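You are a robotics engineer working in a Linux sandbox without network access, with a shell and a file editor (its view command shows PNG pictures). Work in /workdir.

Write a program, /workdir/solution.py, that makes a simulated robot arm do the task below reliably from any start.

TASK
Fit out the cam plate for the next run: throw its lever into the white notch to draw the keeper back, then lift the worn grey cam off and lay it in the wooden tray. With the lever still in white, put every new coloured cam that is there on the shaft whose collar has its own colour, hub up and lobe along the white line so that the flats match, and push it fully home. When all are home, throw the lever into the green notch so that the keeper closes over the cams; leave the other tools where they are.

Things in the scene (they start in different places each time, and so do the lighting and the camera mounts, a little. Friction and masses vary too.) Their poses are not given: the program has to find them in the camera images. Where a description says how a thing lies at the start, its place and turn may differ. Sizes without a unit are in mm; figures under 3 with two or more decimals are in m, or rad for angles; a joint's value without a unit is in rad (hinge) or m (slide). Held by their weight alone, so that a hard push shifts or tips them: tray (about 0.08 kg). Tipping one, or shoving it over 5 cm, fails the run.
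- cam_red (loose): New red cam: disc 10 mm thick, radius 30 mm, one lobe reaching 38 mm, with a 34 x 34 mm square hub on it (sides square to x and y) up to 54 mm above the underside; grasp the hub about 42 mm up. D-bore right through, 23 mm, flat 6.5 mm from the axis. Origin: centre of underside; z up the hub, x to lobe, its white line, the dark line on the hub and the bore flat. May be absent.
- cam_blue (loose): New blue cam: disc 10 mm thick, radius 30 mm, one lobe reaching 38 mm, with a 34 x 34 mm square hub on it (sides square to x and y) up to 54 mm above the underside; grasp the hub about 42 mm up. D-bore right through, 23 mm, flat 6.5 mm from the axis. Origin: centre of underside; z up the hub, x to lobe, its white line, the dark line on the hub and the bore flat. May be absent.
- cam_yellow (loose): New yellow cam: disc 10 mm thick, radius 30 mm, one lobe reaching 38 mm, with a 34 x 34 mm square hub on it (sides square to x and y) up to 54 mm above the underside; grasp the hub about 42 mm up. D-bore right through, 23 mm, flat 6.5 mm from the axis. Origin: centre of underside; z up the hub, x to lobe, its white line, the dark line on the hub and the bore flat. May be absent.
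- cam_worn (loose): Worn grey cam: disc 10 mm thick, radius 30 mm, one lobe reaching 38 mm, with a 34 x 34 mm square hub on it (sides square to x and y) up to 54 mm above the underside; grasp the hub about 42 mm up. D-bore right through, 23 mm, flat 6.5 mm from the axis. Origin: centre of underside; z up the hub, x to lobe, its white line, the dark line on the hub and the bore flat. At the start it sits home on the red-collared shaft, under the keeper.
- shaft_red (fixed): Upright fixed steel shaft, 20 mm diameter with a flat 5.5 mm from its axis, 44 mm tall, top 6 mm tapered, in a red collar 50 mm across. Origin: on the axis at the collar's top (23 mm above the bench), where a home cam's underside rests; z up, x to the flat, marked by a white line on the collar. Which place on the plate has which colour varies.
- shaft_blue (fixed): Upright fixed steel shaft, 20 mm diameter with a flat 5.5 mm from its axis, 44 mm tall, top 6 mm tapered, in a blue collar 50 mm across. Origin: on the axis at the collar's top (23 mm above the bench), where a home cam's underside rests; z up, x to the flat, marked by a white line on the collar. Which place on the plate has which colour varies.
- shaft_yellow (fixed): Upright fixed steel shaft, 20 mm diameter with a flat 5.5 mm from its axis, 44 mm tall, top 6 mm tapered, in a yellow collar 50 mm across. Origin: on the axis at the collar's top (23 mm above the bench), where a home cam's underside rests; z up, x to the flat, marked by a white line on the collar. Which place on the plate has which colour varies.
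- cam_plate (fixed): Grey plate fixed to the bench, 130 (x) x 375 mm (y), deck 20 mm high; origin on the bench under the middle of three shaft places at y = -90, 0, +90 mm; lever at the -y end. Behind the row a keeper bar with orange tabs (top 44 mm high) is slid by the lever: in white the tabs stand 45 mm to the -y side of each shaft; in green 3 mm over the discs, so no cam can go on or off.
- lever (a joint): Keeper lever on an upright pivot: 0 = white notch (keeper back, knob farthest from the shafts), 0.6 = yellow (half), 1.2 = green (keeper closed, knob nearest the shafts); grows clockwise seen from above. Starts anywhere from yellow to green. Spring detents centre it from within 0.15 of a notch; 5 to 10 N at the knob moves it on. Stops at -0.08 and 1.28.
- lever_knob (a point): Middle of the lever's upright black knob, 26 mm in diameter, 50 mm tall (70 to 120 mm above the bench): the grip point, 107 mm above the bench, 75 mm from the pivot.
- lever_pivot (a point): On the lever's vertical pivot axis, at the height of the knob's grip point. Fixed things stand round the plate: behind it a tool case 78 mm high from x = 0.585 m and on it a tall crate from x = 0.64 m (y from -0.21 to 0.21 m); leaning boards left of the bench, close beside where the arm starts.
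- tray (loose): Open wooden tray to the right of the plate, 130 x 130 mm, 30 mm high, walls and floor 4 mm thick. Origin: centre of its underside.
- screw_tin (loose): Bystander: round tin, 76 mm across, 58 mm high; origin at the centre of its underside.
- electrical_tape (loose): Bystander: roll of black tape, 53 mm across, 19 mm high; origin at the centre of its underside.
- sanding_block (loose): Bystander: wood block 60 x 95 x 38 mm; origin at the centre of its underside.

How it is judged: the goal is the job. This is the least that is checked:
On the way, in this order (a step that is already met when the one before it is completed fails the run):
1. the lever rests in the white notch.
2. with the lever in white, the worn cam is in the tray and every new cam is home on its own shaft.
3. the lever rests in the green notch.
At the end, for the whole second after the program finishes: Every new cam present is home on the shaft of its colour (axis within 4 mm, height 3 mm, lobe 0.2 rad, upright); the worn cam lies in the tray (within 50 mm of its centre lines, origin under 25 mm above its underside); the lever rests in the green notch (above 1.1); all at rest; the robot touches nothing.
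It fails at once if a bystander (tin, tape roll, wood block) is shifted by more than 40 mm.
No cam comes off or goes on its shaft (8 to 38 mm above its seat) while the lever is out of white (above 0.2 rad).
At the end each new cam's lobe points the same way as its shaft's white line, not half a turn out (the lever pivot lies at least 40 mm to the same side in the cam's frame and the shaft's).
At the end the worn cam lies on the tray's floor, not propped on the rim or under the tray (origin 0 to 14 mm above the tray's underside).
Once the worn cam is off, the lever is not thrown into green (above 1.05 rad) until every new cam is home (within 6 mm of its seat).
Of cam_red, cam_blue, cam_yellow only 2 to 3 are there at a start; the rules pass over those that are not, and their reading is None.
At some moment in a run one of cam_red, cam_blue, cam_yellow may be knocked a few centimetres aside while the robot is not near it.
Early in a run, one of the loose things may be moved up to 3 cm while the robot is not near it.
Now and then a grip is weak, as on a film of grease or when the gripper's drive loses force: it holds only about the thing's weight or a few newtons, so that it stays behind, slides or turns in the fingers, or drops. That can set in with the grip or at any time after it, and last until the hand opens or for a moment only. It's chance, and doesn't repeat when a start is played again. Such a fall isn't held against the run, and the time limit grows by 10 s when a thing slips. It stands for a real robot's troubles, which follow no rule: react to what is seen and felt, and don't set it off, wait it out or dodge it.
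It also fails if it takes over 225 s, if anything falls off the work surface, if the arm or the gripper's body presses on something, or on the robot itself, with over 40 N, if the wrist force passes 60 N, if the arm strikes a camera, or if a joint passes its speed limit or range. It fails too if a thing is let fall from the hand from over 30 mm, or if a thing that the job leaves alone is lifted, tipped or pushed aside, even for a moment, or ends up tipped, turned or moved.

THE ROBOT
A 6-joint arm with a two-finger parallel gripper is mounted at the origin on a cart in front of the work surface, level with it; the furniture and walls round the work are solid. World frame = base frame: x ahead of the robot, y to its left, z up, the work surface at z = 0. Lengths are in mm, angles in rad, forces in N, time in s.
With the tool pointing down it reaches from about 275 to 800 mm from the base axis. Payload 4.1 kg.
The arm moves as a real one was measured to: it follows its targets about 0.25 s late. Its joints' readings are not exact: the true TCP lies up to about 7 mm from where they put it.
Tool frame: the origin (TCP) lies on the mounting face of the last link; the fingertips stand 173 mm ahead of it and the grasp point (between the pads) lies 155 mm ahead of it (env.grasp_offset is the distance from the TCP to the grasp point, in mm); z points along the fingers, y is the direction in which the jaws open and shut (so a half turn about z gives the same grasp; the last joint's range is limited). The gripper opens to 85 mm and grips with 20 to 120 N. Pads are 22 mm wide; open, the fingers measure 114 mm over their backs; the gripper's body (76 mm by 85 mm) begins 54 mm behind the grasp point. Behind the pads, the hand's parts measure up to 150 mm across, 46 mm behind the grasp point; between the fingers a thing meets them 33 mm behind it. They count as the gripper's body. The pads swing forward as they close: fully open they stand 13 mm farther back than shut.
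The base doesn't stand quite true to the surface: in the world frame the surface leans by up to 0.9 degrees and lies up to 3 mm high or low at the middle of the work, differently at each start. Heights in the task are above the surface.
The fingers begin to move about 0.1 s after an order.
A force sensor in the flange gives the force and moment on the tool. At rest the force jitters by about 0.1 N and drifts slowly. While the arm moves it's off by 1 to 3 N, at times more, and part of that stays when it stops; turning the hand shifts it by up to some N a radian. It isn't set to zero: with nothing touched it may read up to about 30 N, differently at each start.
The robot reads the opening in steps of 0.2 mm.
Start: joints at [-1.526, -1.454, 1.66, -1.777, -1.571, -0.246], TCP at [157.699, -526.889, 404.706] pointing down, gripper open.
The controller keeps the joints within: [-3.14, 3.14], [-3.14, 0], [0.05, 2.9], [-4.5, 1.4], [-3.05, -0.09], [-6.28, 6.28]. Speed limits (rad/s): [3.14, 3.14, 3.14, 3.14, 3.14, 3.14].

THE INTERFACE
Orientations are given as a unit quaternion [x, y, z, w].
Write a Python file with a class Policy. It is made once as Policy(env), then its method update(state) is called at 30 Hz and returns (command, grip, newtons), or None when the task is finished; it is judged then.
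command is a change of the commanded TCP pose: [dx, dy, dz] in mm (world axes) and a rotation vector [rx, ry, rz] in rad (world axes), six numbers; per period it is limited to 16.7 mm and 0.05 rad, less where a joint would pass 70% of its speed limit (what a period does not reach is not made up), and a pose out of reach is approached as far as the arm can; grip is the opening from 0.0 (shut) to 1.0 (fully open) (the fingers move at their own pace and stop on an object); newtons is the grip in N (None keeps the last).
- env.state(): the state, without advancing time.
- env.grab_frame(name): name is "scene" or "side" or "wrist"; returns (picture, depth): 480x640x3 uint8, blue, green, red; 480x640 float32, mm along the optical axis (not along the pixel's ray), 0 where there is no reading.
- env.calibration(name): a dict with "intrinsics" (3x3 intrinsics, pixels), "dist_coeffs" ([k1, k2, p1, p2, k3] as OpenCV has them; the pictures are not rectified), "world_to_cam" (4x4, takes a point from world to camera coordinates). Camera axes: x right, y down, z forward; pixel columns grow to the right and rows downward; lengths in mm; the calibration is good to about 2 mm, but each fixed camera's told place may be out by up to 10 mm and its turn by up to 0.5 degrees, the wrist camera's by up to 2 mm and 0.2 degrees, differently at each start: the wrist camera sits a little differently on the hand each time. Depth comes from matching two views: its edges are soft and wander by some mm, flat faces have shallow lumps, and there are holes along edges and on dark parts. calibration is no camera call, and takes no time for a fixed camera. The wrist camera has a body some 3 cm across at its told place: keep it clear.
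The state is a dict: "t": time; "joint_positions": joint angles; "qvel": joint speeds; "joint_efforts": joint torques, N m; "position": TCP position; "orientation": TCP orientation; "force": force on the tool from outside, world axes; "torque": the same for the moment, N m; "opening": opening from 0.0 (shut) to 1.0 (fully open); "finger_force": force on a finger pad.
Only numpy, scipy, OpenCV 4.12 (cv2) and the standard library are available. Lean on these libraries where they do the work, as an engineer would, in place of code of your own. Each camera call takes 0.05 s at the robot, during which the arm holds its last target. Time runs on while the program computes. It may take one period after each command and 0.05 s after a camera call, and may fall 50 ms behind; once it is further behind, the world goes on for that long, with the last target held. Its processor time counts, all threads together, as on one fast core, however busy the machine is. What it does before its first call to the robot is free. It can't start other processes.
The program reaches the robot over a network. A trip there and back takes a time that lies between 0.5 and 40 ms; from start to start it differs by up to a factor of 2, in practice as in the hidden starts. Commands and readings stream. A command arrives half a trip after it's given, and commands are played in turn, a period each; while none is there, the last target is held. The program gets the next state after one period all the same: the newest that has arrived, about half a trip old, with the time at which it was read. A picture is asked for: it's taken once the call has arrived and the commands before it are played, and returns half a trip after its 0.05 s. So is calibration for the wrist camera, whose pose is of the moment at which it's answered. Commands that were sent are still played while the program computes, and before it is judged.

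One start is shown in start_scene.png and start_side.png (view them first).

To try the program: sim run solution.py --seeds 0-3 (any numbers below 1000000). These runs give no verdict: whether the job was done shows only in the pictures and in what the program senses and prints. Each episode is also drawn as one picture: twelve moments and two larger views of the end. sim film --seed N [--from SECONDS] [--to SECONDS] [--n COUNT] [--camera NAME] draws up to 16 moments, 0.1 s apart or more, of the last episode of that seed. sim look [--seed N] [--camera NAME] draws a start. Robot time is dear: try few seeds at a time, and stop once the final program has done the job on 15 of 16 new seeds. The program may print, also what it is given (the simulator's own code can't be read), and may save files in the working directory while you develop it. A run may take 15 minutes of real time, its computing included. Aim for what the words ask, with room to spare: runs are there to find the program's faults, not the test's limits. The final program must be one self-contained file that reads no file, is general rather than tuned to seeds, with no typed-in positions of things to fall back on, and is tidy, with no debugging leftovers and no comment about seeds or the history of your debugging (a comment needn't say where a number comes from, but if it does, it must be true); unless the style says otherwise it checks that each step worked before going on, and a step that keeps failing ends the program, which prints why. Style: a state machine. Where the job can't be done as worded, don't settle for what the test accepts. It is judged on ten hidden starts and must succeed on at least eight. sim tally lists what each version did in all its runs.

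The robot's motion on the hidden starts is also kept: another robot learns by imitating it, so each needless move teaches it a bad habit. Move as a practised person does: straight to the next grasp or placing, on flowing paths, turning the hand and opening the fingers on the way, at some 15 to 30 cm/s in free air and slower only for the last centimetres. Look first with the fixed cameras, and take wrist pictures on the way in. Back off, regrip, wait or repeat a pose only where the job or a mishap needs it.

View /workdir/start_scene.png

View /workdir/start_side.png

```bash
cd /workdir; ls -la; sim --help; sim run --help; sim look --help; sim film --help; nproc; python3 -V
```

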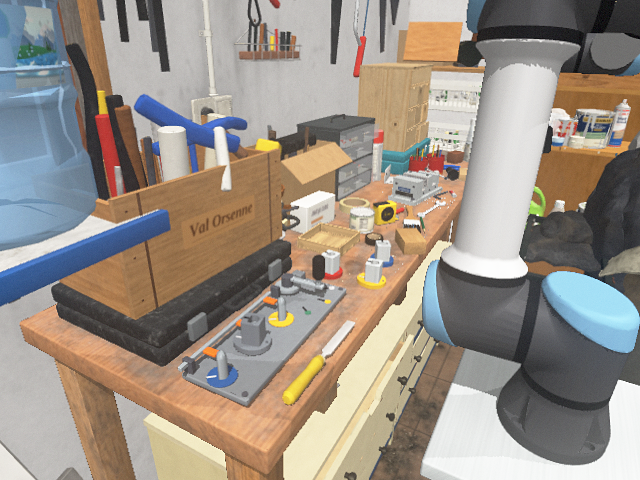

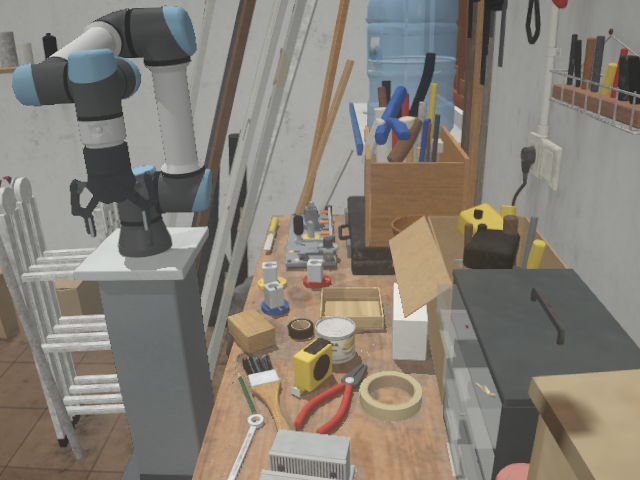

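```text
total 900
drwxr-xr-x  3 agent agent   4096 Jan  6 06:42 .
drwxr-xr-x 23 root  root    4096 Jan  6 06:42 ..
drwxr-xr-x  2 agent agent   4096 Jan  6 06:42 pics
-rw-r--r--  1 agent agent 528107 Jan  1  1970 start_scene.png
-rw-r--r--  1 agent agent 380672 Jan  1  1970 start_side.png
usage: sim [-h] {run,look,film,tally} ...

positional arguments:
  {run,look,film,tally}

options:
  -h, --help            show this help message and exit
usage: sim run [-h] [--seeds SEEDS] [--film] program

positional arguments:
  program

options:
  -h, --help     show this help message and exit
  --seeds SEEDS
  --film
usage: sim look [-h] [--seed SEED] [--camera CAMERA]

options:
  -h, --help       show this help message and exit
  --seed SEED
  --camera CAMERA
usage: sim film [-h] [--seed SEED] [--from START] [--to STOP] [--n N]
                [--camera CAMERA]

options:
  -h, --help       show this help message and exit
  --seed SEED
  --from START
  --to STOP
  --n N
  --camera CAMERA
4
Python 3.13.15
```

```bash
cd /workdir; mkdir -p d; cat > grab.py <<'E'
import numpy as np, pickle, os, glob
class Policy:
    def __init__(s, env):
        s.env=env
        d={}
        for n in ("scene","side","wrist"):
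            d[n]=(env.grab_frame(n), env.calibration(n))
        d['state']=env.state()
        k=len(glob.glob('d/s*.pkl'))
        import time
        pickle.dump(d,open(f'd/s{time.time_ns()}.pkl','wb'))
        print(d['state'], env.grasp_offset, [d[n][1] for n in ("scene","side","wrist")], os.getcwd(), dir(env))
    def update(s, st): return None
E
time sim run grab.py --seeds 0-5; ls d pics
```

```text
seed 0: ran (1.51 s)
  peaks (forces smoothed over 0.04 s; joint_speed as a share of its limit): {'wrist_N': 0.02, 'joint_speed': 0.0}
  printed:
    {'t': 0.2, 'joint_positions': array([-1.5261  , -1.4535  ,  1.659996, -1.777296, -1.5708  , -0.246096]), 'qvel': array([ 0.00097801, -0.00016072,  0.00039413, -0.00050413, -0.00047726,
           -0.00177148]), 'joint_efforts': array([-1.30008595e-01, -2.77881819e+01, -2.26969557e+01, -2.51813944e+00,
            8.51750037e-03, -1.46070803e-02]), 'position': array([ 157.69929848, -526.88915041,  404.707662  ]), 'orientation': array([ 8.02094563e-01, -5.97197046e-01, -2.61110723e-07,  2.58419021e-06]), 'force': array([ 2.29274142,  4.22047222, -7.37614546]), 'torque': array([ 0.14183311, -0.00592294,  0.04337409]), 'finger_force': 0.0, 'opening': 0.999344262295082} 154.70000000000002 [{'intrinsics': array([[428.76406761,   0.        , 317.73193045],
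           [  0.        , 428.76406761, 242.04564798],
           [  0.        ,   0.        ,   1.        ]]), 'dist_coeffs': array([-0.02645977,  0.        ,  0.        ,  0.        ,  0.        ]), 'world_to_cam': array([[-8.96978166e-01, -4.41327441e-01, -2.56955285e-02,
             3.49289770e+02],
           [-1.69149384e-01,  3.96328750e-01, -9.02392380e-01,
             2.31942265e+02],
           [ 4.08434396e-01, -8.05079879e-01, -4.30148500e-01,
             6.22864435e+02],
           [ 0.00000000e+00,  0.00000000e+00,  0.00000000e+00,
             1.00000000e+00]])}, {'intrinsics': array([[543.49452887,   0.        , 321.72206865],
           [  0.        , 543.49452887, 233.96298271],
           [  0.        ,   0.        ,   1.        ]]), 'dist_coeffs': array([-0.10502979,  0.        ,  0.        ,  0.        ,  0.        ]), 'world_to_cam': array([[ 9.99152440e-01,  3.33451321e-02, -2.41351141e-02,
            -4.82175891e+02],
           [-1.08572299e-02, -3.52080914e-01, -9.35906593e-01,
             3.41873198e+01],
           [-3.97054420e-02,  9.35375396e-01, -3.51420469e-01,
             1.56179432e+03],
           [ 0.00000000e+00,  0.00000000e+00,  0.00000000e+00,
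             1.00000000e+00]])}, {'intrinsics': array([[402.13907303,   0.        , 315.30912717],
           [  0.        , 402.13907303, 240.42177803],
           [  0.        ,   0.        ,   1.        ]]), 'dist_coeffs': array([-0.05308234,  0.        ,  0.        ,  0.        ,  0.        ]), 'world_to_cam': array([[-9.57984529e-01, -2.86819874e-01, -3.84689148e-05,
             1.77124054e+01],
           [-2.75291743e-01,  9.19442665e-01,  2.80783979e-01,
             4.91893531e+02],
           [-8.04990554e-02,  2.68997298e-01, -9.59770991e-01,
             5.34976523e+02],
           [ 0.00000000e+00,  0.00000000e+00,  0.00000000e+00,
             1.00000000e+00]])}] /workdir ['Unreachable', '__class__', '__delattr__', '__dict__', '__dir__', '__doc__', '__eq__', '__format__', '__ge__', '__getattribute__', '__getstate__', '__gt__', '__hash__', '__init__', '__init_subclass__', '__le__', '__lt__', '__module__', '__ne__', '__new__', '__reduce__', '__reduce_ex__', '__repr__', '__setattr__', '__sizeof__', '__str__', '__subclasshook__', '__weakref__', 'calibration', 'grab_frame', 'grasp_offset', 'state']
seed 1: ran (1.52 s)
  peaks (forces smoothed over 0.04 s; joint_speed as a share of its limit): {'wrist_N': 0.02, 'joint_speed': 0.0}
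  printed:
    {'t': 0.2083, 'joint_positions': array([-1.5261  , -1.4535  ,  1.659996, -1.777296, -1.5708  , -0.246096]), 'qvel': array([ 7.86189096e-04,  7.44696940e-04, -1.19752958e-03,  1.49512913e-03,
            2.22761169e-05,  4.56511671e-04]), 'joint_efforts': array([ 3.56134505e-01, -2.81045872e+01, -2.26361511e+01, -2.49111938e+00,
            2.73589938e-02, -2.30419882e-03]), 'position': array([ 157.69929848, -526.88915041,  404.707662  ]), 'orientation': array([ 8.02094563e-01, -5.97197046e-01, -2.61110723e-07,  2.58419021e-06]), 'force': array([ 0.37483697, -4.46491709, -1.89078844]), 'torque': array([ 0.01274526, -0.00191513,  0.00917917]), 'finger_force': 0.0, 'opening': 0.999344262295082} 154.70000000000002 [{'intrinsics': array([[428.76406761,   0.        , 317.73193045],
           [  0.        , 428.76406761, 242.04564798],
           [  0.        ,   0.        ,   1.        ]]), 'dist_coeffs': array([-0.02645977,  0.        ,  0.        ,  0.        ,  0.        ]), 'world_to_cam': array([[-8.75369136e-01, -4.83420542e-01,  5.78409758e-03,
             3.87975340e+02],
           [-2.14236438e-01,  3.77154667e-01, -9.01031135e-01,
             2.37105705e+02],
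           [ 4.33395461e-01, -7.89974010e-01, -4.33715849e-01,
             6.19679385e+02],
           [ 0.00000000e+00,  0.00000000e+00,  0.00000000e+00,
             1.00000000e+00]])}, {'intrinsics': array([[543.49452887,   0.        , 321.72206865],
           [  0.        , 543.49452887, 233.96298271],
           [  0.        ,   0.        ,   1.        ]]), 'dist_coeffs': array([-0.10502979,  0.        ,  0.        ,  0.        ,  0.        ]), 'world_to_cam': array([[ 9.98521017e-01,  4.83892192e-02, -2.47843044e-02,
            -4.84579171e+02],
           [-3.82331321e-03, -3.92242029e-01, -9.19854104e-01,
            -3.20232389e+00],
           [-5.42324677e-02,  9.18588414e-01, -3.91476902e-01,
             1.57314671e+03],
           [ 0.00000000e+00,  0.00000000e+00,  0.00000000e+00,
             1.00000000e+00]])}, {'intrinsics': array([[402.13907303,   0.        , 315.30912717],
           [  0.        , 402.13907303, 240.42177803],
           [  0.        ,   0.        ,   1.        ]]), 'dist_coeffs': array([-0.05308234,  0.        ,  0.        ,  0.        ,  0.        ]), 'world_to_cam': array([[-9.57984641e-01, -2.86819502e-01, -3.84406041e-05,
             1.77096591e+01],
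           [-2.75291374e-01,  9.19442759e-01,  2.80784033e-01,
             4.91893640e+02],
           [-8.04989924e-02,  2.68997373e-01, -9.59770976e-01,
             5.34974828e+02],
           [ 0.00000000e+00,  0.00000000e+00,  0.00000000e+00,
             1.00000000e+00]])}] /workdir ['Unreachable', '__class__', '__delattr__', '__dict__', '__dir__', '__doc__', '__eq__', '__format__', '__ge__', '__getattribute__', '__getstate__', '__gt__', '__hash__', '__init__', '__init_subclass__', '__le__', '__lt__', '__module__', '__ne__', '__new__', '__reduce__', '__reduce_ex__', '__repr__', '__setattr__', '__sizeof__', '__str__', '__subclasshook__', '__weakref__', 'calibration', 'grab_frame', 'grasp_offset', 'state']
seed 2: ran (1.58 s, 0.05 s of it while the program computed)
  peaks (forces smoothed over 0.04 s; joint_speed as a share of its limit): {'wrist_N': 0.02, 'joint_speed': 0.0}
  printed:
    {'t': 0.275, 'joint_positions': array([-1.5261  , -1.4535  ,  1.659996, -1.777296, -1.5708  , -0.246096]), 'qvel': array([-0.00038001, -0.00166041, -0.00236157,  0.0022427 ,  0.00049553,
            0.00018748]), 'joint_efforts': array([-2.44621707e-01, -2.76988911e+01, -2.26927731e+01, -2.50109652e+00,
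            1.12669016e-02,  6.72203065e-03]), 'position': array([ 157.69929848, -526.88915041,  404.707662  ]), 'orientation': array([ 8.02094563e-01, -5.97197046e-01, -2.61110723e-07,  2.58419021e-06]), 'force': array([-0.40976186, -1.32539643, -6.08988813]), 'torque': array([ 0.02965805, -0.09709037,  0.02030846]), 'finger_force': 0.0, 'opening': 0.999344262295082} 154.70000000000002 [{'intrinsics': array([[428.76406761,   0.        , 317.73193045],
           [  0.        , 428.76406761, 242.04564798],
           [  0.        ,   0.        ,   1.        ]]), 'dist_coeffs': array([-0.02645977,  0.        ,  0.        ,  0.        ,  0.        ]), 'world_to_cam': array([[-8.81827878e-01, -4.71534632e-01, -5.88933723e-03,
             3.49627372e+02],
           [-2.03340472e-01,  3.91480501e-01, -8.97438394e-01,
             2.34900959e+02],
           [ 4.25478843e-01, -7.90188654e-01, -4.41100494e-01,
             6.23510002e+02],
           [ 0.00000000e+00,  0.00000000e+00,  0.00000000e+00,
             1.00000000e+00]])}, {'intrinsics': array([[543.49452887,   0.        , 321.72206865],
           [  0.        , 543.49452887, 233.96298271],
           [  0.        ,   0.        ,   1.        ]]), 'dist_coeffs': array([-0.10502979,  0.        ,  0.        ,  0.        ,  0.        ]), 'world_to_cam': array([[ 9.99186367e-01,  3.90435725e-02, -1.01095323e-02,
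            -5.04057390e+02],
           [ 4.13368488e-03, -3.48483595e-01, -9.37305765e-01,
             4.50367707e+01],
           [-4.01187717e-02,  9.36501353e-01, -3.48361451e-01,
             1.56697702e+03],
           [ 0.00000000e+00,  0.00000000e+00,  0.00000000e+00,
             1.00000000e+00]])}, {'intrinsics': array([[402.13907303,   0.        , 315.30912717],
           [  0.        , 402.13907303, 240.42177803],
           [  0.        ,   0.        ,   1.        ]]), 'dist_coeffs': array([-0.05308234,  0.        ,  0.        ,  0.        ,  0.        ]), 'world_to_cam': array([[-9.57984562e-01, -2.86819764e-01, -3.84063584e-05,
             1.77082846e+01],
           [-2.75291624e-01,  9.19442710e-01,  2.80783946e-01,
             4.91897974e+02],
           [-8.04990728e-02,  2.68997259e-01, -9.59771001e-01,
             5.34972842e+02],
           [ 0.00000000e+00,  0.00000000e+00,  0.00000000e+00,
             1.00000000e+00]])}] /workdir ['Unreachable', '__class__', '__delattr__', '__dict__', '__dir__', '__doc__', '__eq__', '__format__', '__ge__', '__getattribute__', '__getstate__', '__gt__', '__hash__', '__init__', '__init_subclass__', '__le__', '__lt__', '__module__', '__ne__', '__new__', '__reduce__', '__reduce_ex__', '__repr__', '__setattr__', '__sizeof__', '__str__', '__subclasshook__', '__weakref__', 'calibration', 'grab_frame', 'grasp_offset', 'state']
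seed 3: ran (1.6 s, 0.07 s of it while the program computed)
  peaks (forces smoothed over 0.04 s; joint_speed as a share of its limit): {'wrist_N': 0.02, 'joint_speed': 0.0}
  printed:
    {'t': 0.2917, 'joint_positions': array([-1.5261  , -1.4535  ,  1.659996, -1.777296, -1.5708  , -0.246096]), 'qvel': array([-7.32677399e-05, -4.95501092e-04, -1.58872234e-03,  2.28594073e-03,
           -6.13915411e-04,  2.20948284e-03]), 'joint_efforts': array([-4.70207439e-01, -2.79516133e+01, -2.26812869e+01, -2.50384739e+00,
            6.76048537e-04,  1.29498295e-02]), 'position': array([ 157.69929848, -526.88915041,  404.707662  ]), 'orientation': array([ 8.02094563e-01, -5.97197046e-01, -2.61110723e-07,  2.58419021e-06]), 'force': array([2.16453203, 0.0984443 , 0.76456539]), 'torque': array([-0.00422263, -0.0251887 ,  0.01561159]), 'finger_force': 0.0, 'opening': 0.999344262295082} 154.70000000000002 [{'intrinsics': array([[428.76406761,   0.        , 317.73193045],
           [  0.        , 428.76406761, 242.04564798],
           [  0.        ,   0.        ,   1.        ]]), 'dist_coeffs': array([-0.02645977,  0.        ,  0.        ,  0.        ,  0.        ]), 'world_to_cam': array([[-8.76029492e-01, -4.82226774e-01,  5.44682795e-03,
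             3.61472652e+02],
           [-2.06691573e-01,  3.65230508e-01, -9.07681260e-01,
             2.44491762e+02],
           [ 4.35718859e-01, -7.96281366e-01, -4.19624906e-01,
             6.23038918e+02],
           [ 0.00000000e+00,  0.00000000e+00,  0.00000000e+00,
             1.00000000e+00]])}, {'intrinsics': array([[543.49452887,   0.        , 321.72206865],
           [  0.        , 543.49452887, 233.96298271],
           [  0.        ,   0.        ,   1.        ]]), 'dist_coeffs': array([-0.10502979,  0.        ,  0.        ,  0.        ,  0.        ]), 'world_to_cam': array([[ 9.98445449e-01,  3.68338636e-02,  4.18324372e-02,
            -5.05818931e+02],
           [ 5.26196051e-02, -3.75398605e-01, -9.25368610e-01,
            -2.16996545e+01],
           [-1.83810626e-02,  9.26131283e-01, -3.76753212e-01,
             1.55449601e+03],
           [ 0.00000000e+00,  0.00000000e+00,  0.00000000e+00,
             1.00000000e+00]])}, {'intrinsics': array([[402.13907303,   0.        , 315.30912717],
           [  0.        , 402.13907303, 240.42177803],
           [  0.        ,   0.        ,   1.        ]]), 'dist_coeffs': array([-0.05308234,  0.        ,  0.        ,  0.        ,  0.        ]), 'world_to_cam': array([[-9.57984648e-01, -2.86819478e-01, -3.83519259e-05,
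             1.77114862e+01],
           [-2.75291344e-01,  9.19442830e-01,  2.80783830e-01,
             4.91894248e+02],
           [-8.04990092e-02,  2.68997157e-01, -9.59771035e-01,
             5.34975691e+02],
           [ 0.00000000e+00,  0.00000000e+00,  0.00000000e+00,
             1.00000000e+00]])}] /workdir ['Unreachable', '__class__', '__delattr__', '__dict__', '__dir__', '__doc__', '__eq__', '__format__', '__ge__', '__getattribute__', '__getstate__', '__gt__', '__hash__', '__init__', '__init_subclass__', '__le__', '__lt__', '__module__', '__ne__', '__new__', '__reduce__', '__reduce_ex__', '__repr__', '__setattr__', '__sizeof__', '__str__', '__subclasshook__', '__weakref__', 'calibration', 'grab_frame', 'grasp_offset', 'state']
seed 4: ran (1.52 s)
  peaks (forces smoothed over 0.04 s; joint_speed as a share of its limit): {'wrist_N': 0.03, 'joint_speed': 0.0}
  printed:
    {'t': 0.2083, 'joint_positions': array([-1.5261  , -1.4535  ,  1.659996, -1.777296, -1.5708  , -0.246096]), 'qvel': array([-0.00017644,  0.0006838 ,  0.00051519,  0.00146954, -0.00022183,
           -0.00014856]), 'joint_efforts': array([ 2.97504583e-01, -2.81935334e+01, -2.26522297e+01, -2.51404573e+00,
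            2.98599468e-02, -3.20522398e-03]), 'position': array([ 157.69929848, -526.88915041,  404.707662  ]), 'orientation': array([ 8.02094563e-01, -5.97197046e-01, -2.61110723e-07,  2.58419021e-06]), 'force': array([-5.48792733, -0.48259931, -1.50701764]), 'torque': array([-0.0263626 ,  0.1548302 ,  0.04228322]), 'finger_force': 0.0, 'opening': 0.999344262295082} 154.70000000000002 [{'intrinsics': array([[428.76406761,   0.        , 317.73193045],
           [  0.        , 428.76406761, 242.04564798],
           [  0.        ,   0.        ,   1.        ]]), 'dist_coeffs': array([-0.02645977,  0.        ,  0.        ,  0.        ,  0.        ]), 'world_to_cam': array([[-8.81683282e-01, -4.71482447e-01,  1.84090094e-02,
             3.70832574e+02],
           [-2.22710241e-01,  3.81443724e-01, -8.97162657e-01,
             2.52426194e+02],
           [ 4.15974444e-01, -7.95113192e-01, -4.41316524e-01,
             6.48455427e+02],
           [ 0.00000000e+00,  0.00000000e+00,  0.00000000e+00,
             1.00000000e+00]])}, {'intrinsics': array([[543.49452887,   0.        , 321.72206865],
           [  0.        , 543.49452887, 233.96298271],
           [  0.        ,   0.        ,   1.        ]]), 'dist_coeffs': array([-0.10502979,  0.        ,  0.        ,  0.        ,  0.        ]), 'world_to_cam': array([[ 9.98976021e-01,  4.41252608e-02,  9.99353062e-03,
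            -4.98628477e+02],
           [ 2.57372372e-02, -3.72586564e-01, -9.27640473e-01,
             1.92988481e+01],
           [-3.72089225e-02,  9.26947795e-01, -3.73340705e-01,
             1.56543173e+03],
           [ 0.00000000e+00,  0.00000000e+00,  0.00000000e+00,
             1.00000000e+00]])}, {'intrinsics': array([[402.13907303,   0.        , 315.30912717],
           [  0.        , 402.13907303, 240.42177803],
           [  0.        ,   0.        ,   1.        ]]), 'dist_coeffs': array([-0.05308234,  0.        ,  0.        ,  0.        ,  0.        ]), 'world_to_cam': array([[-9.57984560e-01, -2.86819770e-01, -3.83900753e-05,
             1.77086057e+01],
           [-2.75291626e-01,  9.19442713e-01,  2.80783934e-01,
             4.91892699e+02],
           [-8.04990859e-02,  2.68997242e-01, -9.59771004e-01,
             5.34974588e+02],
           [ 0.00000000e+00,  0.00000000e+00,  0.00000000e+00,
             1.00000000e+00]])}] /workdir ['Unreachable', '__class__', '__delattr__', '__dict__', '__dir__', '__doc__', '__eq__', '__format__', '__ge__', '__getattribute__', '__getstate__', '__gt__', '__hash__', '__init__', '__init_subclass__', '__le__', '__lt__', '__module__', '__ne__', '__new__', '__reduce__', '__reduce_ex__', '__repr__', '__setattr__', '__sizeof__', '__str__', '__subclasshook__', '__weakref__', 'calibration', 'grab_frame', 'grasp_offset', 'state']
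seed 5: ran (1.54 s)
  peaks (forces smoothed over 0.04 s; joint_speed as a share of its limit): {'wrist_N': 0.02, 'joint_speed': 0.0}
  printed:
    {'t': 0.2333, 'joint_positions': array([-1.5261  , -1.4535  ,  1.659996, -1.777296, -1.5708  , -0.246096]), 'qvel': array([ 3.29018451e-04,  6.86153163e-05,  5.14943331e-05, -1.92015753e-04,
            3.02319941e-04, -4.35344953e-04]), 'joint_efforts': array([-2.01825487e-01, -2.76138399e+01, -2.27213324e+01, -2.54205642e+00,
            3.57796607e-03, -1.89194096e-03]), 'position': array([ 157.69929848, -526.88915041,  404.707662  ]), 'orientation': array([ 8.02094563e-01, -5.97197046e-01, -2.61110723e-07,  2.58419021e-06]), 'force': array([ 0.85645492, -4.90875592, -1.02047756]), 'torque': array([-0.33921887, -0.01096136, -0.14845271]), 'finger_force': 0.0, 'opening': 0.999344262295082} 154.70000000000002 [{'intrinsics': array([[428.76406761,   0.        , 317.73193045],
           [  0.        , 428.76406761, 242.04564798],
           [  0.        ,   0.        ,   1.        ]]), 'dist_coeffs': array([-0.02645977,  0.        ,  0.        ,  0.        ,  0.        ]), 'world_to_cam': array([[-8.73641607e-01, -4.86330041e-01, -1.52785463e-02,
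             3.88628783e+02],
           [-1.83981510e-01,  3.59247115e-01, -9.14927491e-01,
             2.51718880e+02],
           [ 4.50445498e-01, -7.96507754e-01, -4.03328962e-01,
             6.19113349e+02],
           [ 0.00000000e+00,  0.00000000e+00,  0.00000000e+00,
             1.00000000e+00]])}, {'intrinsics': array([[543.49452887,   0.        , 321.72206865],
           [  0.        , 543.49452887, 233.96298271],
           [  0.        ,   0.        ,   1.        ]]), 'dist_coeffs': array([-0.10502979,  0.        ,  0.        ,  0.        ,  0.        ]), 'world_to_cam': array([[ 9.98176797e-01,  5.77494532e-02, -1.75522556e-02,
            -4.76296612e+02],
           [ 3.64956464e-03, -3.48017428e-01, -9.37480960e-01,
             3.21111758e+01],
           [-6.02475037e-02,  9.35707684e-01, -3.47593682e-01,
             1.58181837e+03],
           [ 0.00000000e+00,  0.00000000e+00,  0.00000000e+00,
             1.00000000e+00]])}, {'intrinsics': array([[402.13907303,   0.        , 315.30912717],
           [  0.        , 402.13907303, 240.42177803],
           [  0.        ,   0.        ,   1.        ]]), 'dist_coeffs': array([-0.05308234,  0.        ,  0.        ,  0.        ,  0.        ]), 'world_to_cam': array([[-9.57984599e-01, -2.86819641e-01, -3.83416651e-05,
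             1.77102124e+01],
           [-2.75291485e-01,  9.19442742e-01,  2.80783976e-01,
             4.91897795e+02],
           [-8.04991064e-02,  2.68997280e-01, -9.59770992e-01,
             5.34974065e+02],
           [ 0.00000000e+00,  0.00000000e+00,  0.00000000e+00,
             1.00000000e+00]])}] /workdir ['Unreachable', '__class__', '__delattr__', '__dict__', '__dir__', '__doc__', '__eq__', '__format__', '__ge__', '__getattribute__', '__getstate__', '__gt__', '__hash__', '__init__', '__init_subclass__', '__le__', '__lt__', '__module__', '__ne__', '__new__', '__reduce__', '__reduce_ex__', '__repr__', '__setattr__', '__sizeof__', '__str__', '__subclasshook__', '__weakref__', 'calibration', 'grab_frame', 'grasp_offset', 'state']
6 run
d:
s1799217799232673272.pkl
s1799217799430484440.pkl
s1799217799719376894.pkl
s1799217800030647998.pkl
s1799217812602788024.pkl
s1799217812750750602.pkl

pics:

real	0m37.074s
user	0m0.041s
sys	0m0.017s
```

```bash
cd /workdir; cat > v.py <<'E'
import numpy as np, pickle, glob, cv2
from scipy.spatial.transform import Rotation as R
np.set_printoptions(precision=3,suppress=True)
def cloud(fr,cal):
    img,d=fr; K=cal['intrinsics']
    u,v=np.meshgrid(np.arange(640.),np.arange(480.))
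    n=cv2.undistortPoints(np.stack([u,v],-1).reshape(-1,1,2),K,cal['dist_coeffs']).reshape(480,640,2)
    P=np.dstack([n*d[...,None],d]); T=np.linalg.inv(cal['world_to_cam'])
    return P@T[:3,:3].T+T[:3,3]
if __name__=='__main__':
  fs=sorted(glob.glob('d/s*.pkl')); A=[];B=[];C=[]
  for f in fs:
    d=pickle.load(open(f,'rb'))
    A.append(cv2.resize(d['scene'][0][0][200:420,160:460],None,fx=2.2,fy=2.2,interpolation=cv2.INTER_CUBIC))
    B.append(cv2.resize(d['side'][0][0][180:380,200:440],None,fx=2.7,fy=2.7,interpolation=cv2.INTER_CUBIC))
    for n in ('scene','side','wrist'): print(n,np.linalg.inv(d[n][1]['world_to_cam'])[:3,3])
  g=lambda A:np.vstack([np.hstack(A[:3]),np.hstack(A[3:6])])
  cv2.imwrite('a.png',g(A));cv2.imwrite('b.png',g(B));cv2.imwrite('c.png',d['wrist'][0][0])
  st=d['state'];T=np.eye(4);T[:3,:3]=R.from_quat(st['orientation']).as_matrix();T[:3,3]=st['position']
  print(T);print(np.linalg.inv(T)@np.linalg.inv(d['wrist'][1]['world_to_cam']))
  O=[]
  for f in fs[:2]:
   d=pickle.load(open(f,'rb'));row=[]
   for n in ('scene','side'):
    P=cloud(*d[n]);img,dep=d[n][0]
    m=(dep>0)&(P[...,2]<140)&(P[...,2]>-30)
    p=P[m];c=img[m];o=np.argsort(p[:,2]);p=p[o];c=c[o]
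    im=np.zeros((1000,450,3),np.uint8);h=im.copy()
    hc=cv2.applyColorMap(np.clip((p[:,2]+10)*2,0,255).astype(np.uint8),cv2.COLORMAP_TURBO)[:,0]
    for q,k,k2 in zip(p,c,hc):
        cv2.circle(im,(int(q[0]-250),int(350-q[1])),1,k.tolist(),-1)
        cv2.circle(h,(int(q[0]-250),int(350-q[1])),1,k2.tolist(),-1)
    row+=[im,h]
   O.append(np.hstack(row))
  cv2.imwrite('o.png',O[0])
E
python3 v.py
```

View /workdir/a.png

View /workdir/b.png

View /workdir/o.png

View /workdir/c.png

```text
scene [ 90.786 565.593 487.899]
side [  566.326 -1432.101   582.992]
wrist [ 195.444 -591.099  375.335]
scene [ 95.725 581.13  481.394]
side [  534.748 -1429.182   586.741]
wrist [ 195.447 -591.096  375.339]
scene [ 98.139 563.681 486.202]
side [  544.15  -1432.749   569.205]
wrist [ 195.448 -591.095  375.34 ]
scene [121.852 587.66  480.16 ]
side [  569.166 -1422.882   600.895]
wrist [ 195.445 -591.095  375.338]
scene [106.957 591.701 485.949]
side [  570.612 -1441.438   571.574]
wrist [ 195.446 -591.099  375.336]
scene [113.434 594.15  505.815]
side [  555.869 -1421.881   607.325]
wrist [ 195.443 -591.095  375.338]
[[   0.287   -0.958   -0.     157.699]
 [  -0.958   -0.287   -0.    -526.889]
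 [   0.       0.      -1.     404.708]
 [   0.       0.       0.       1.   ]]
[[  0.     -0.96   -0.281  72.332]
 [  1.      0.     -0.    -17.751]
 [  0.     -0.281   0.96   29.37 ]
 [  0.      0.      0.      1.   ]]
```

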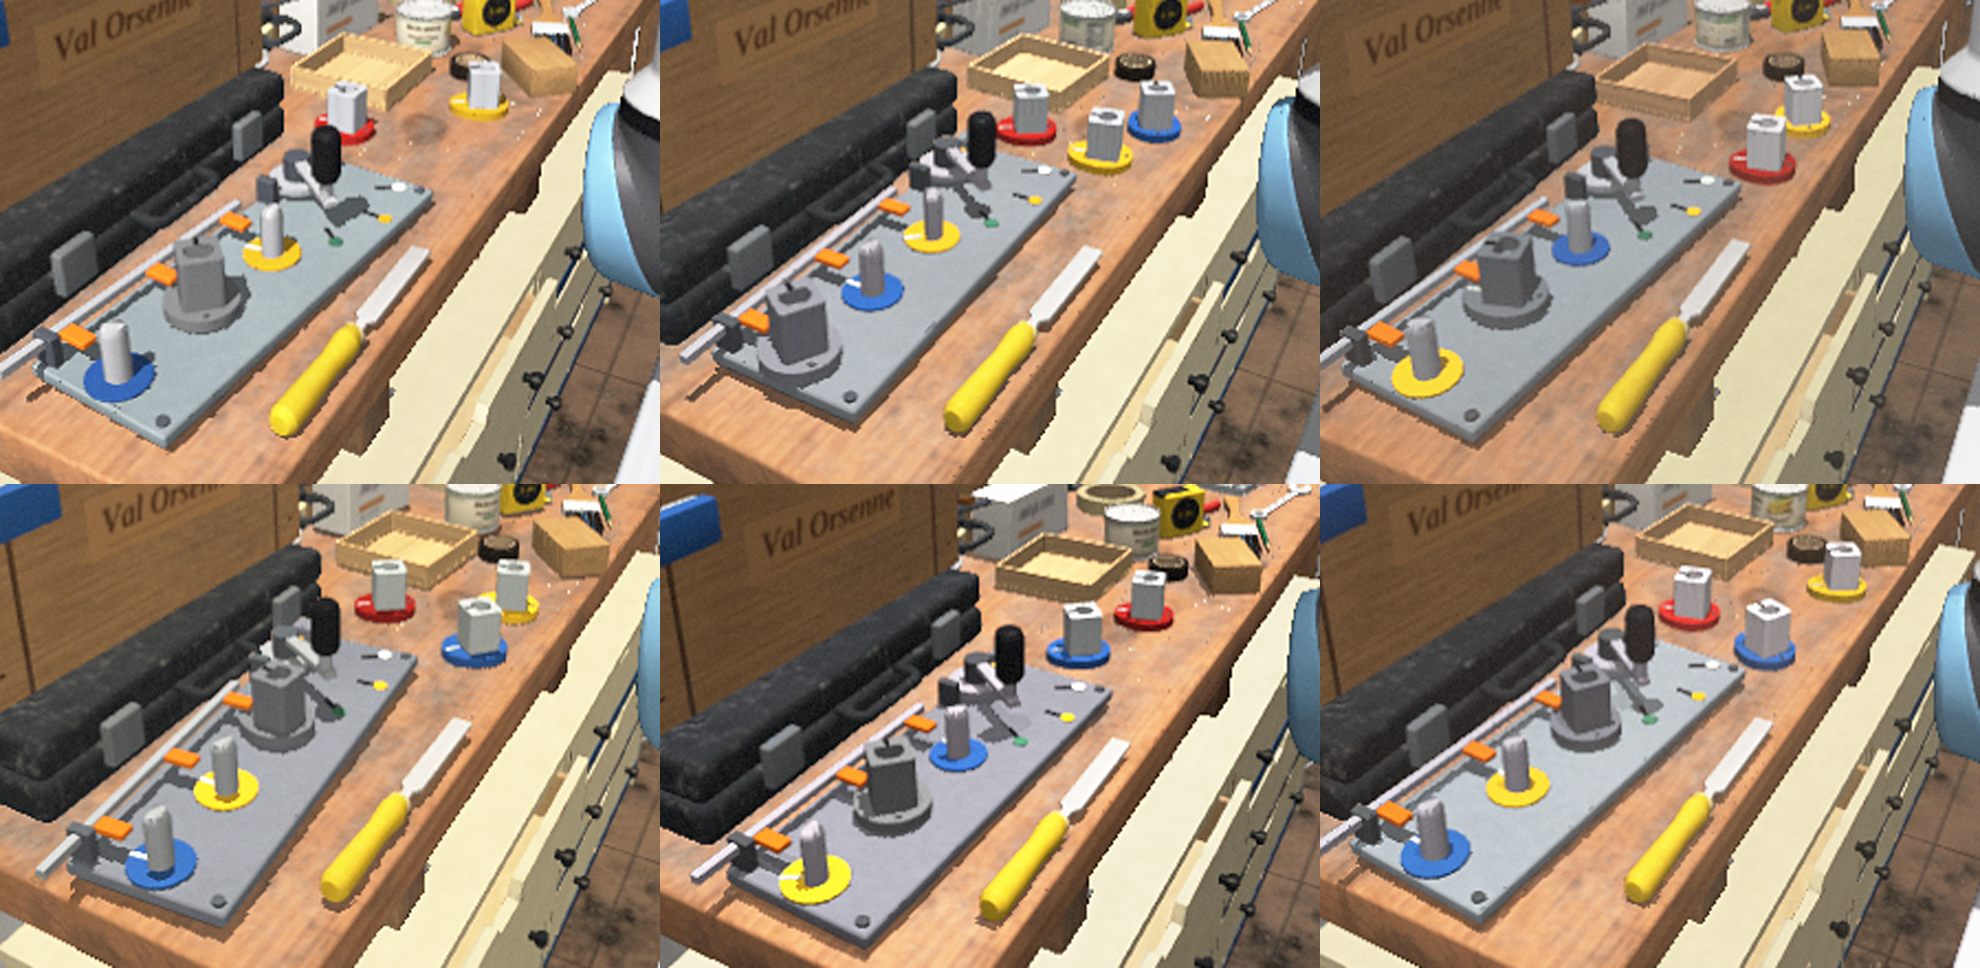

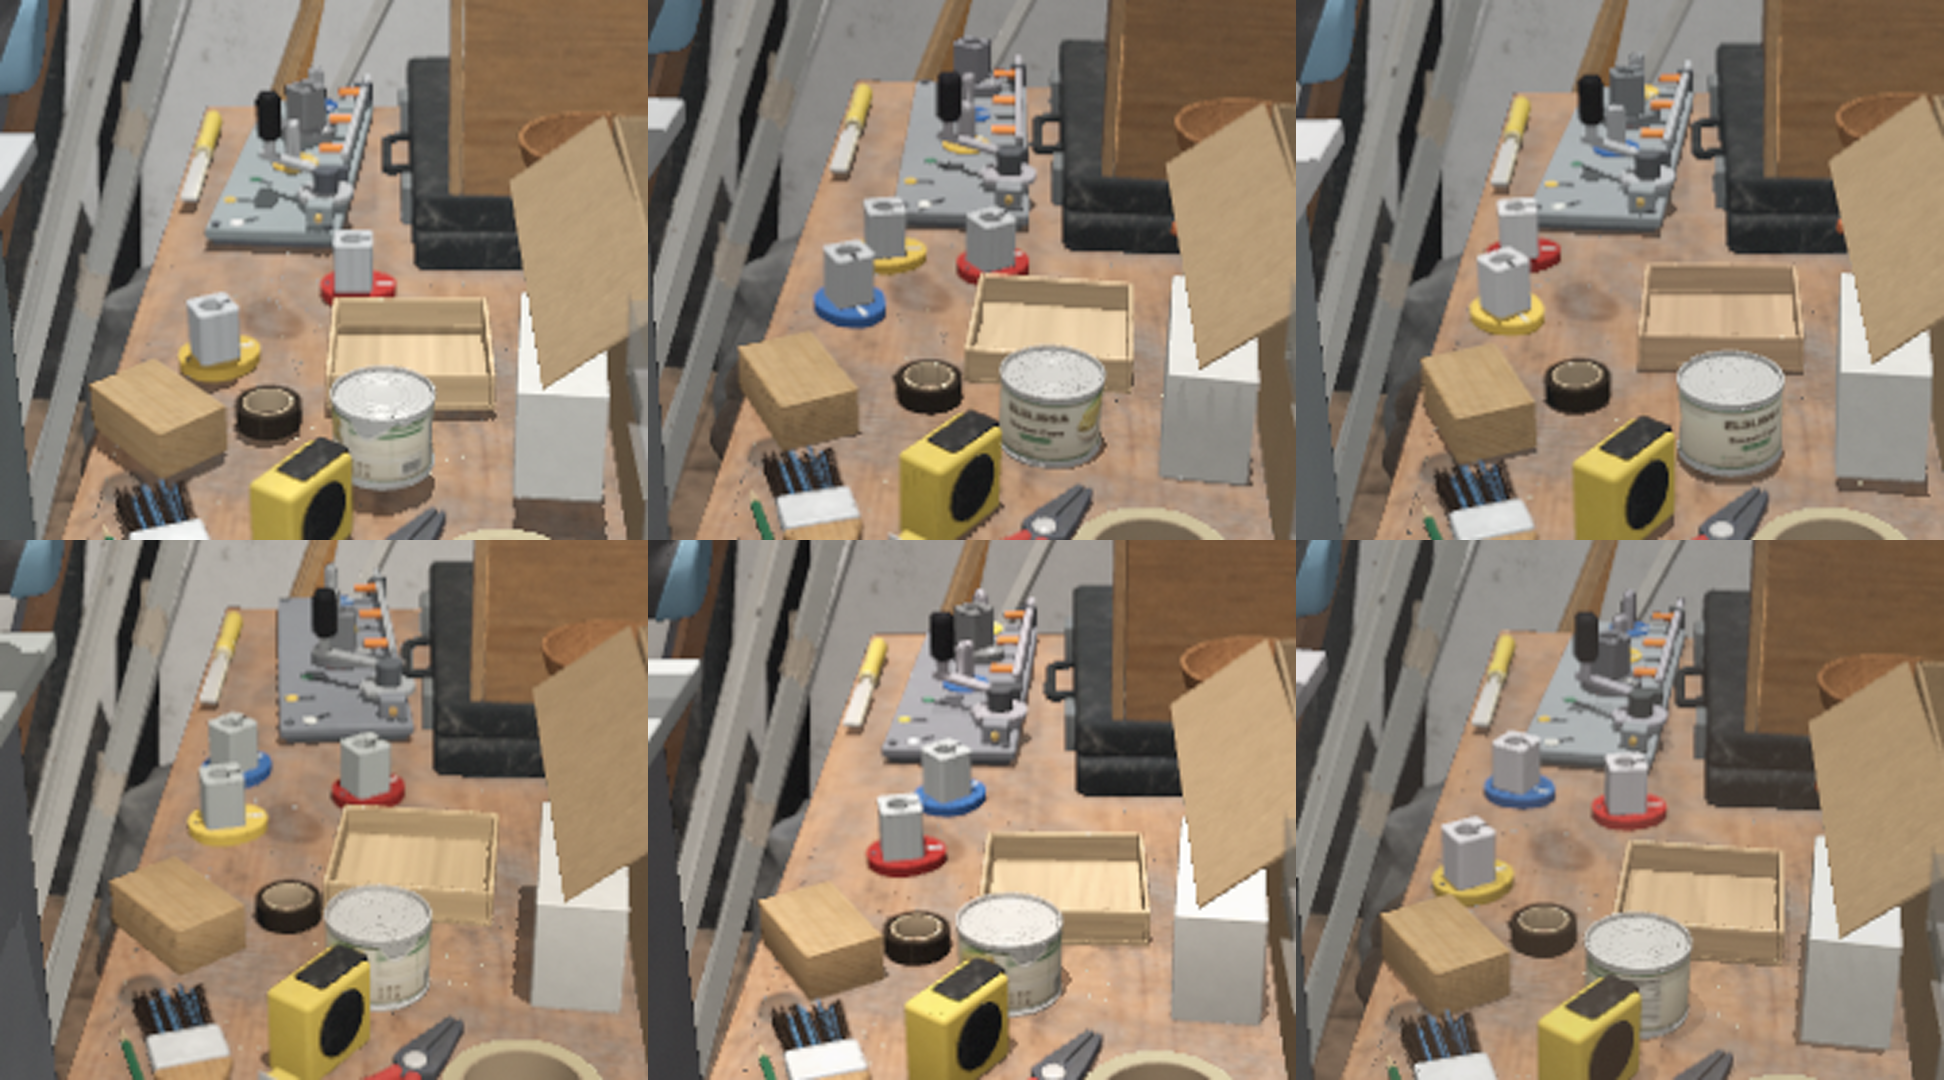

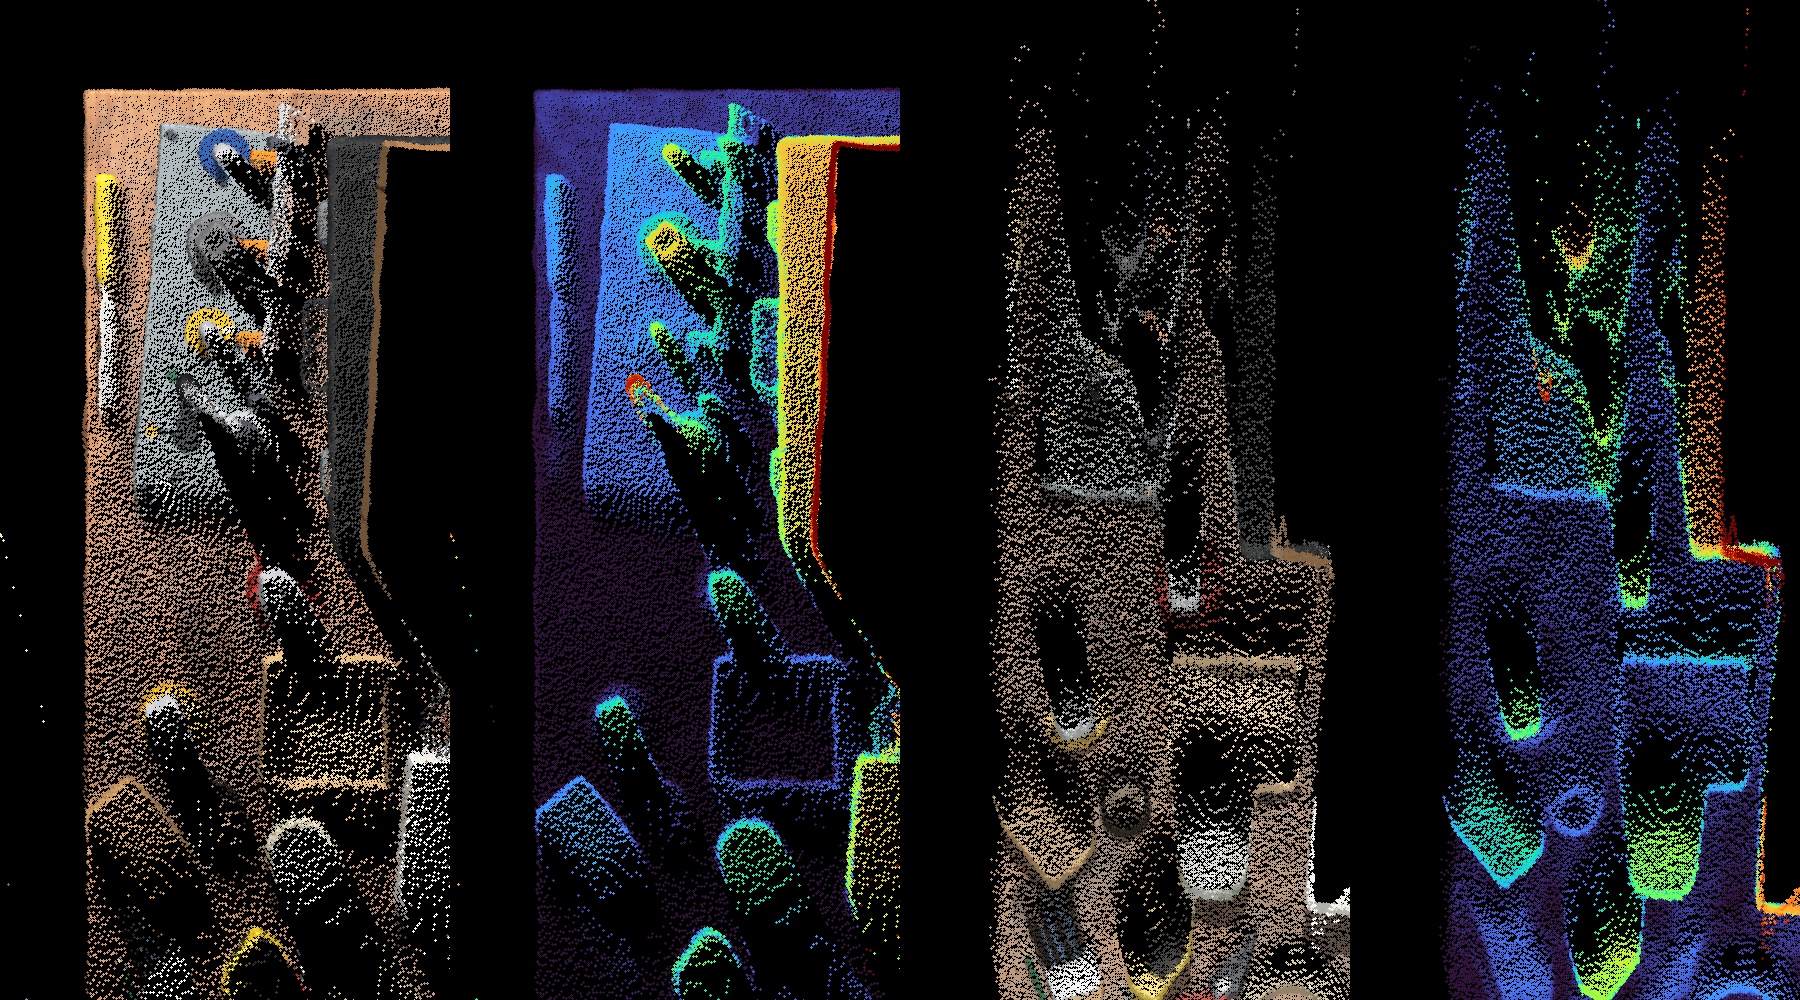

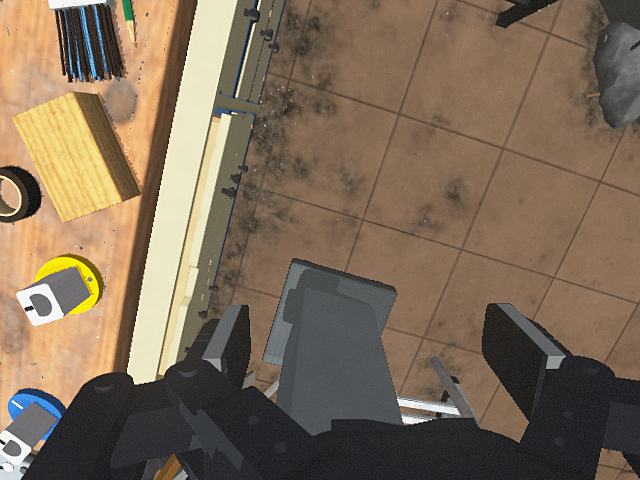

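```bash
cd /workdir; cat > v2.py <<'E'
from v import *
fs=sorted(glob.glob('d/s*.pkl'));d=pickle.load(open(fs[0],'rb'));row=[]
for n in ('scene','side'):
    P=cloud(*d[n]);img,dep=d[n][0]
    m=(dep>0)&(P[...,2]<800)&(P[...,2]>125)
    p=P[m];c=img[m];o=np.argsort(p[:,2]);p=p[o];c=c[o]
    im=np.zeros((800,450,3),np.uint8);h=im.copy()
    hc=cv2.applyColorMap(np.clip((p[:,2]-125)/2,0,255).astype(np.uint8),cv2.COLORMAP_TURBO)[:,0]
    for q,k,k2 in zip(p,c,hc):
        cv2.circle(im,(int(q[0]/2),int(400-q[1]/2)),1,k.tolist(),-1)
        cv2.circle(h,(int(q[0]/2),int(400-q[1]/2)),1,k2.tolist(),-1)
    for a in (im,h):
        for x in range(0,450,50): a[::4,x]=255
        for x in range(0,800,50): a[x,::4]=255
    row+=[im,h]
cv2.imwrite('o.png',np.hstack(row))
E
python3 v2.py
```

View /workdir/o.png

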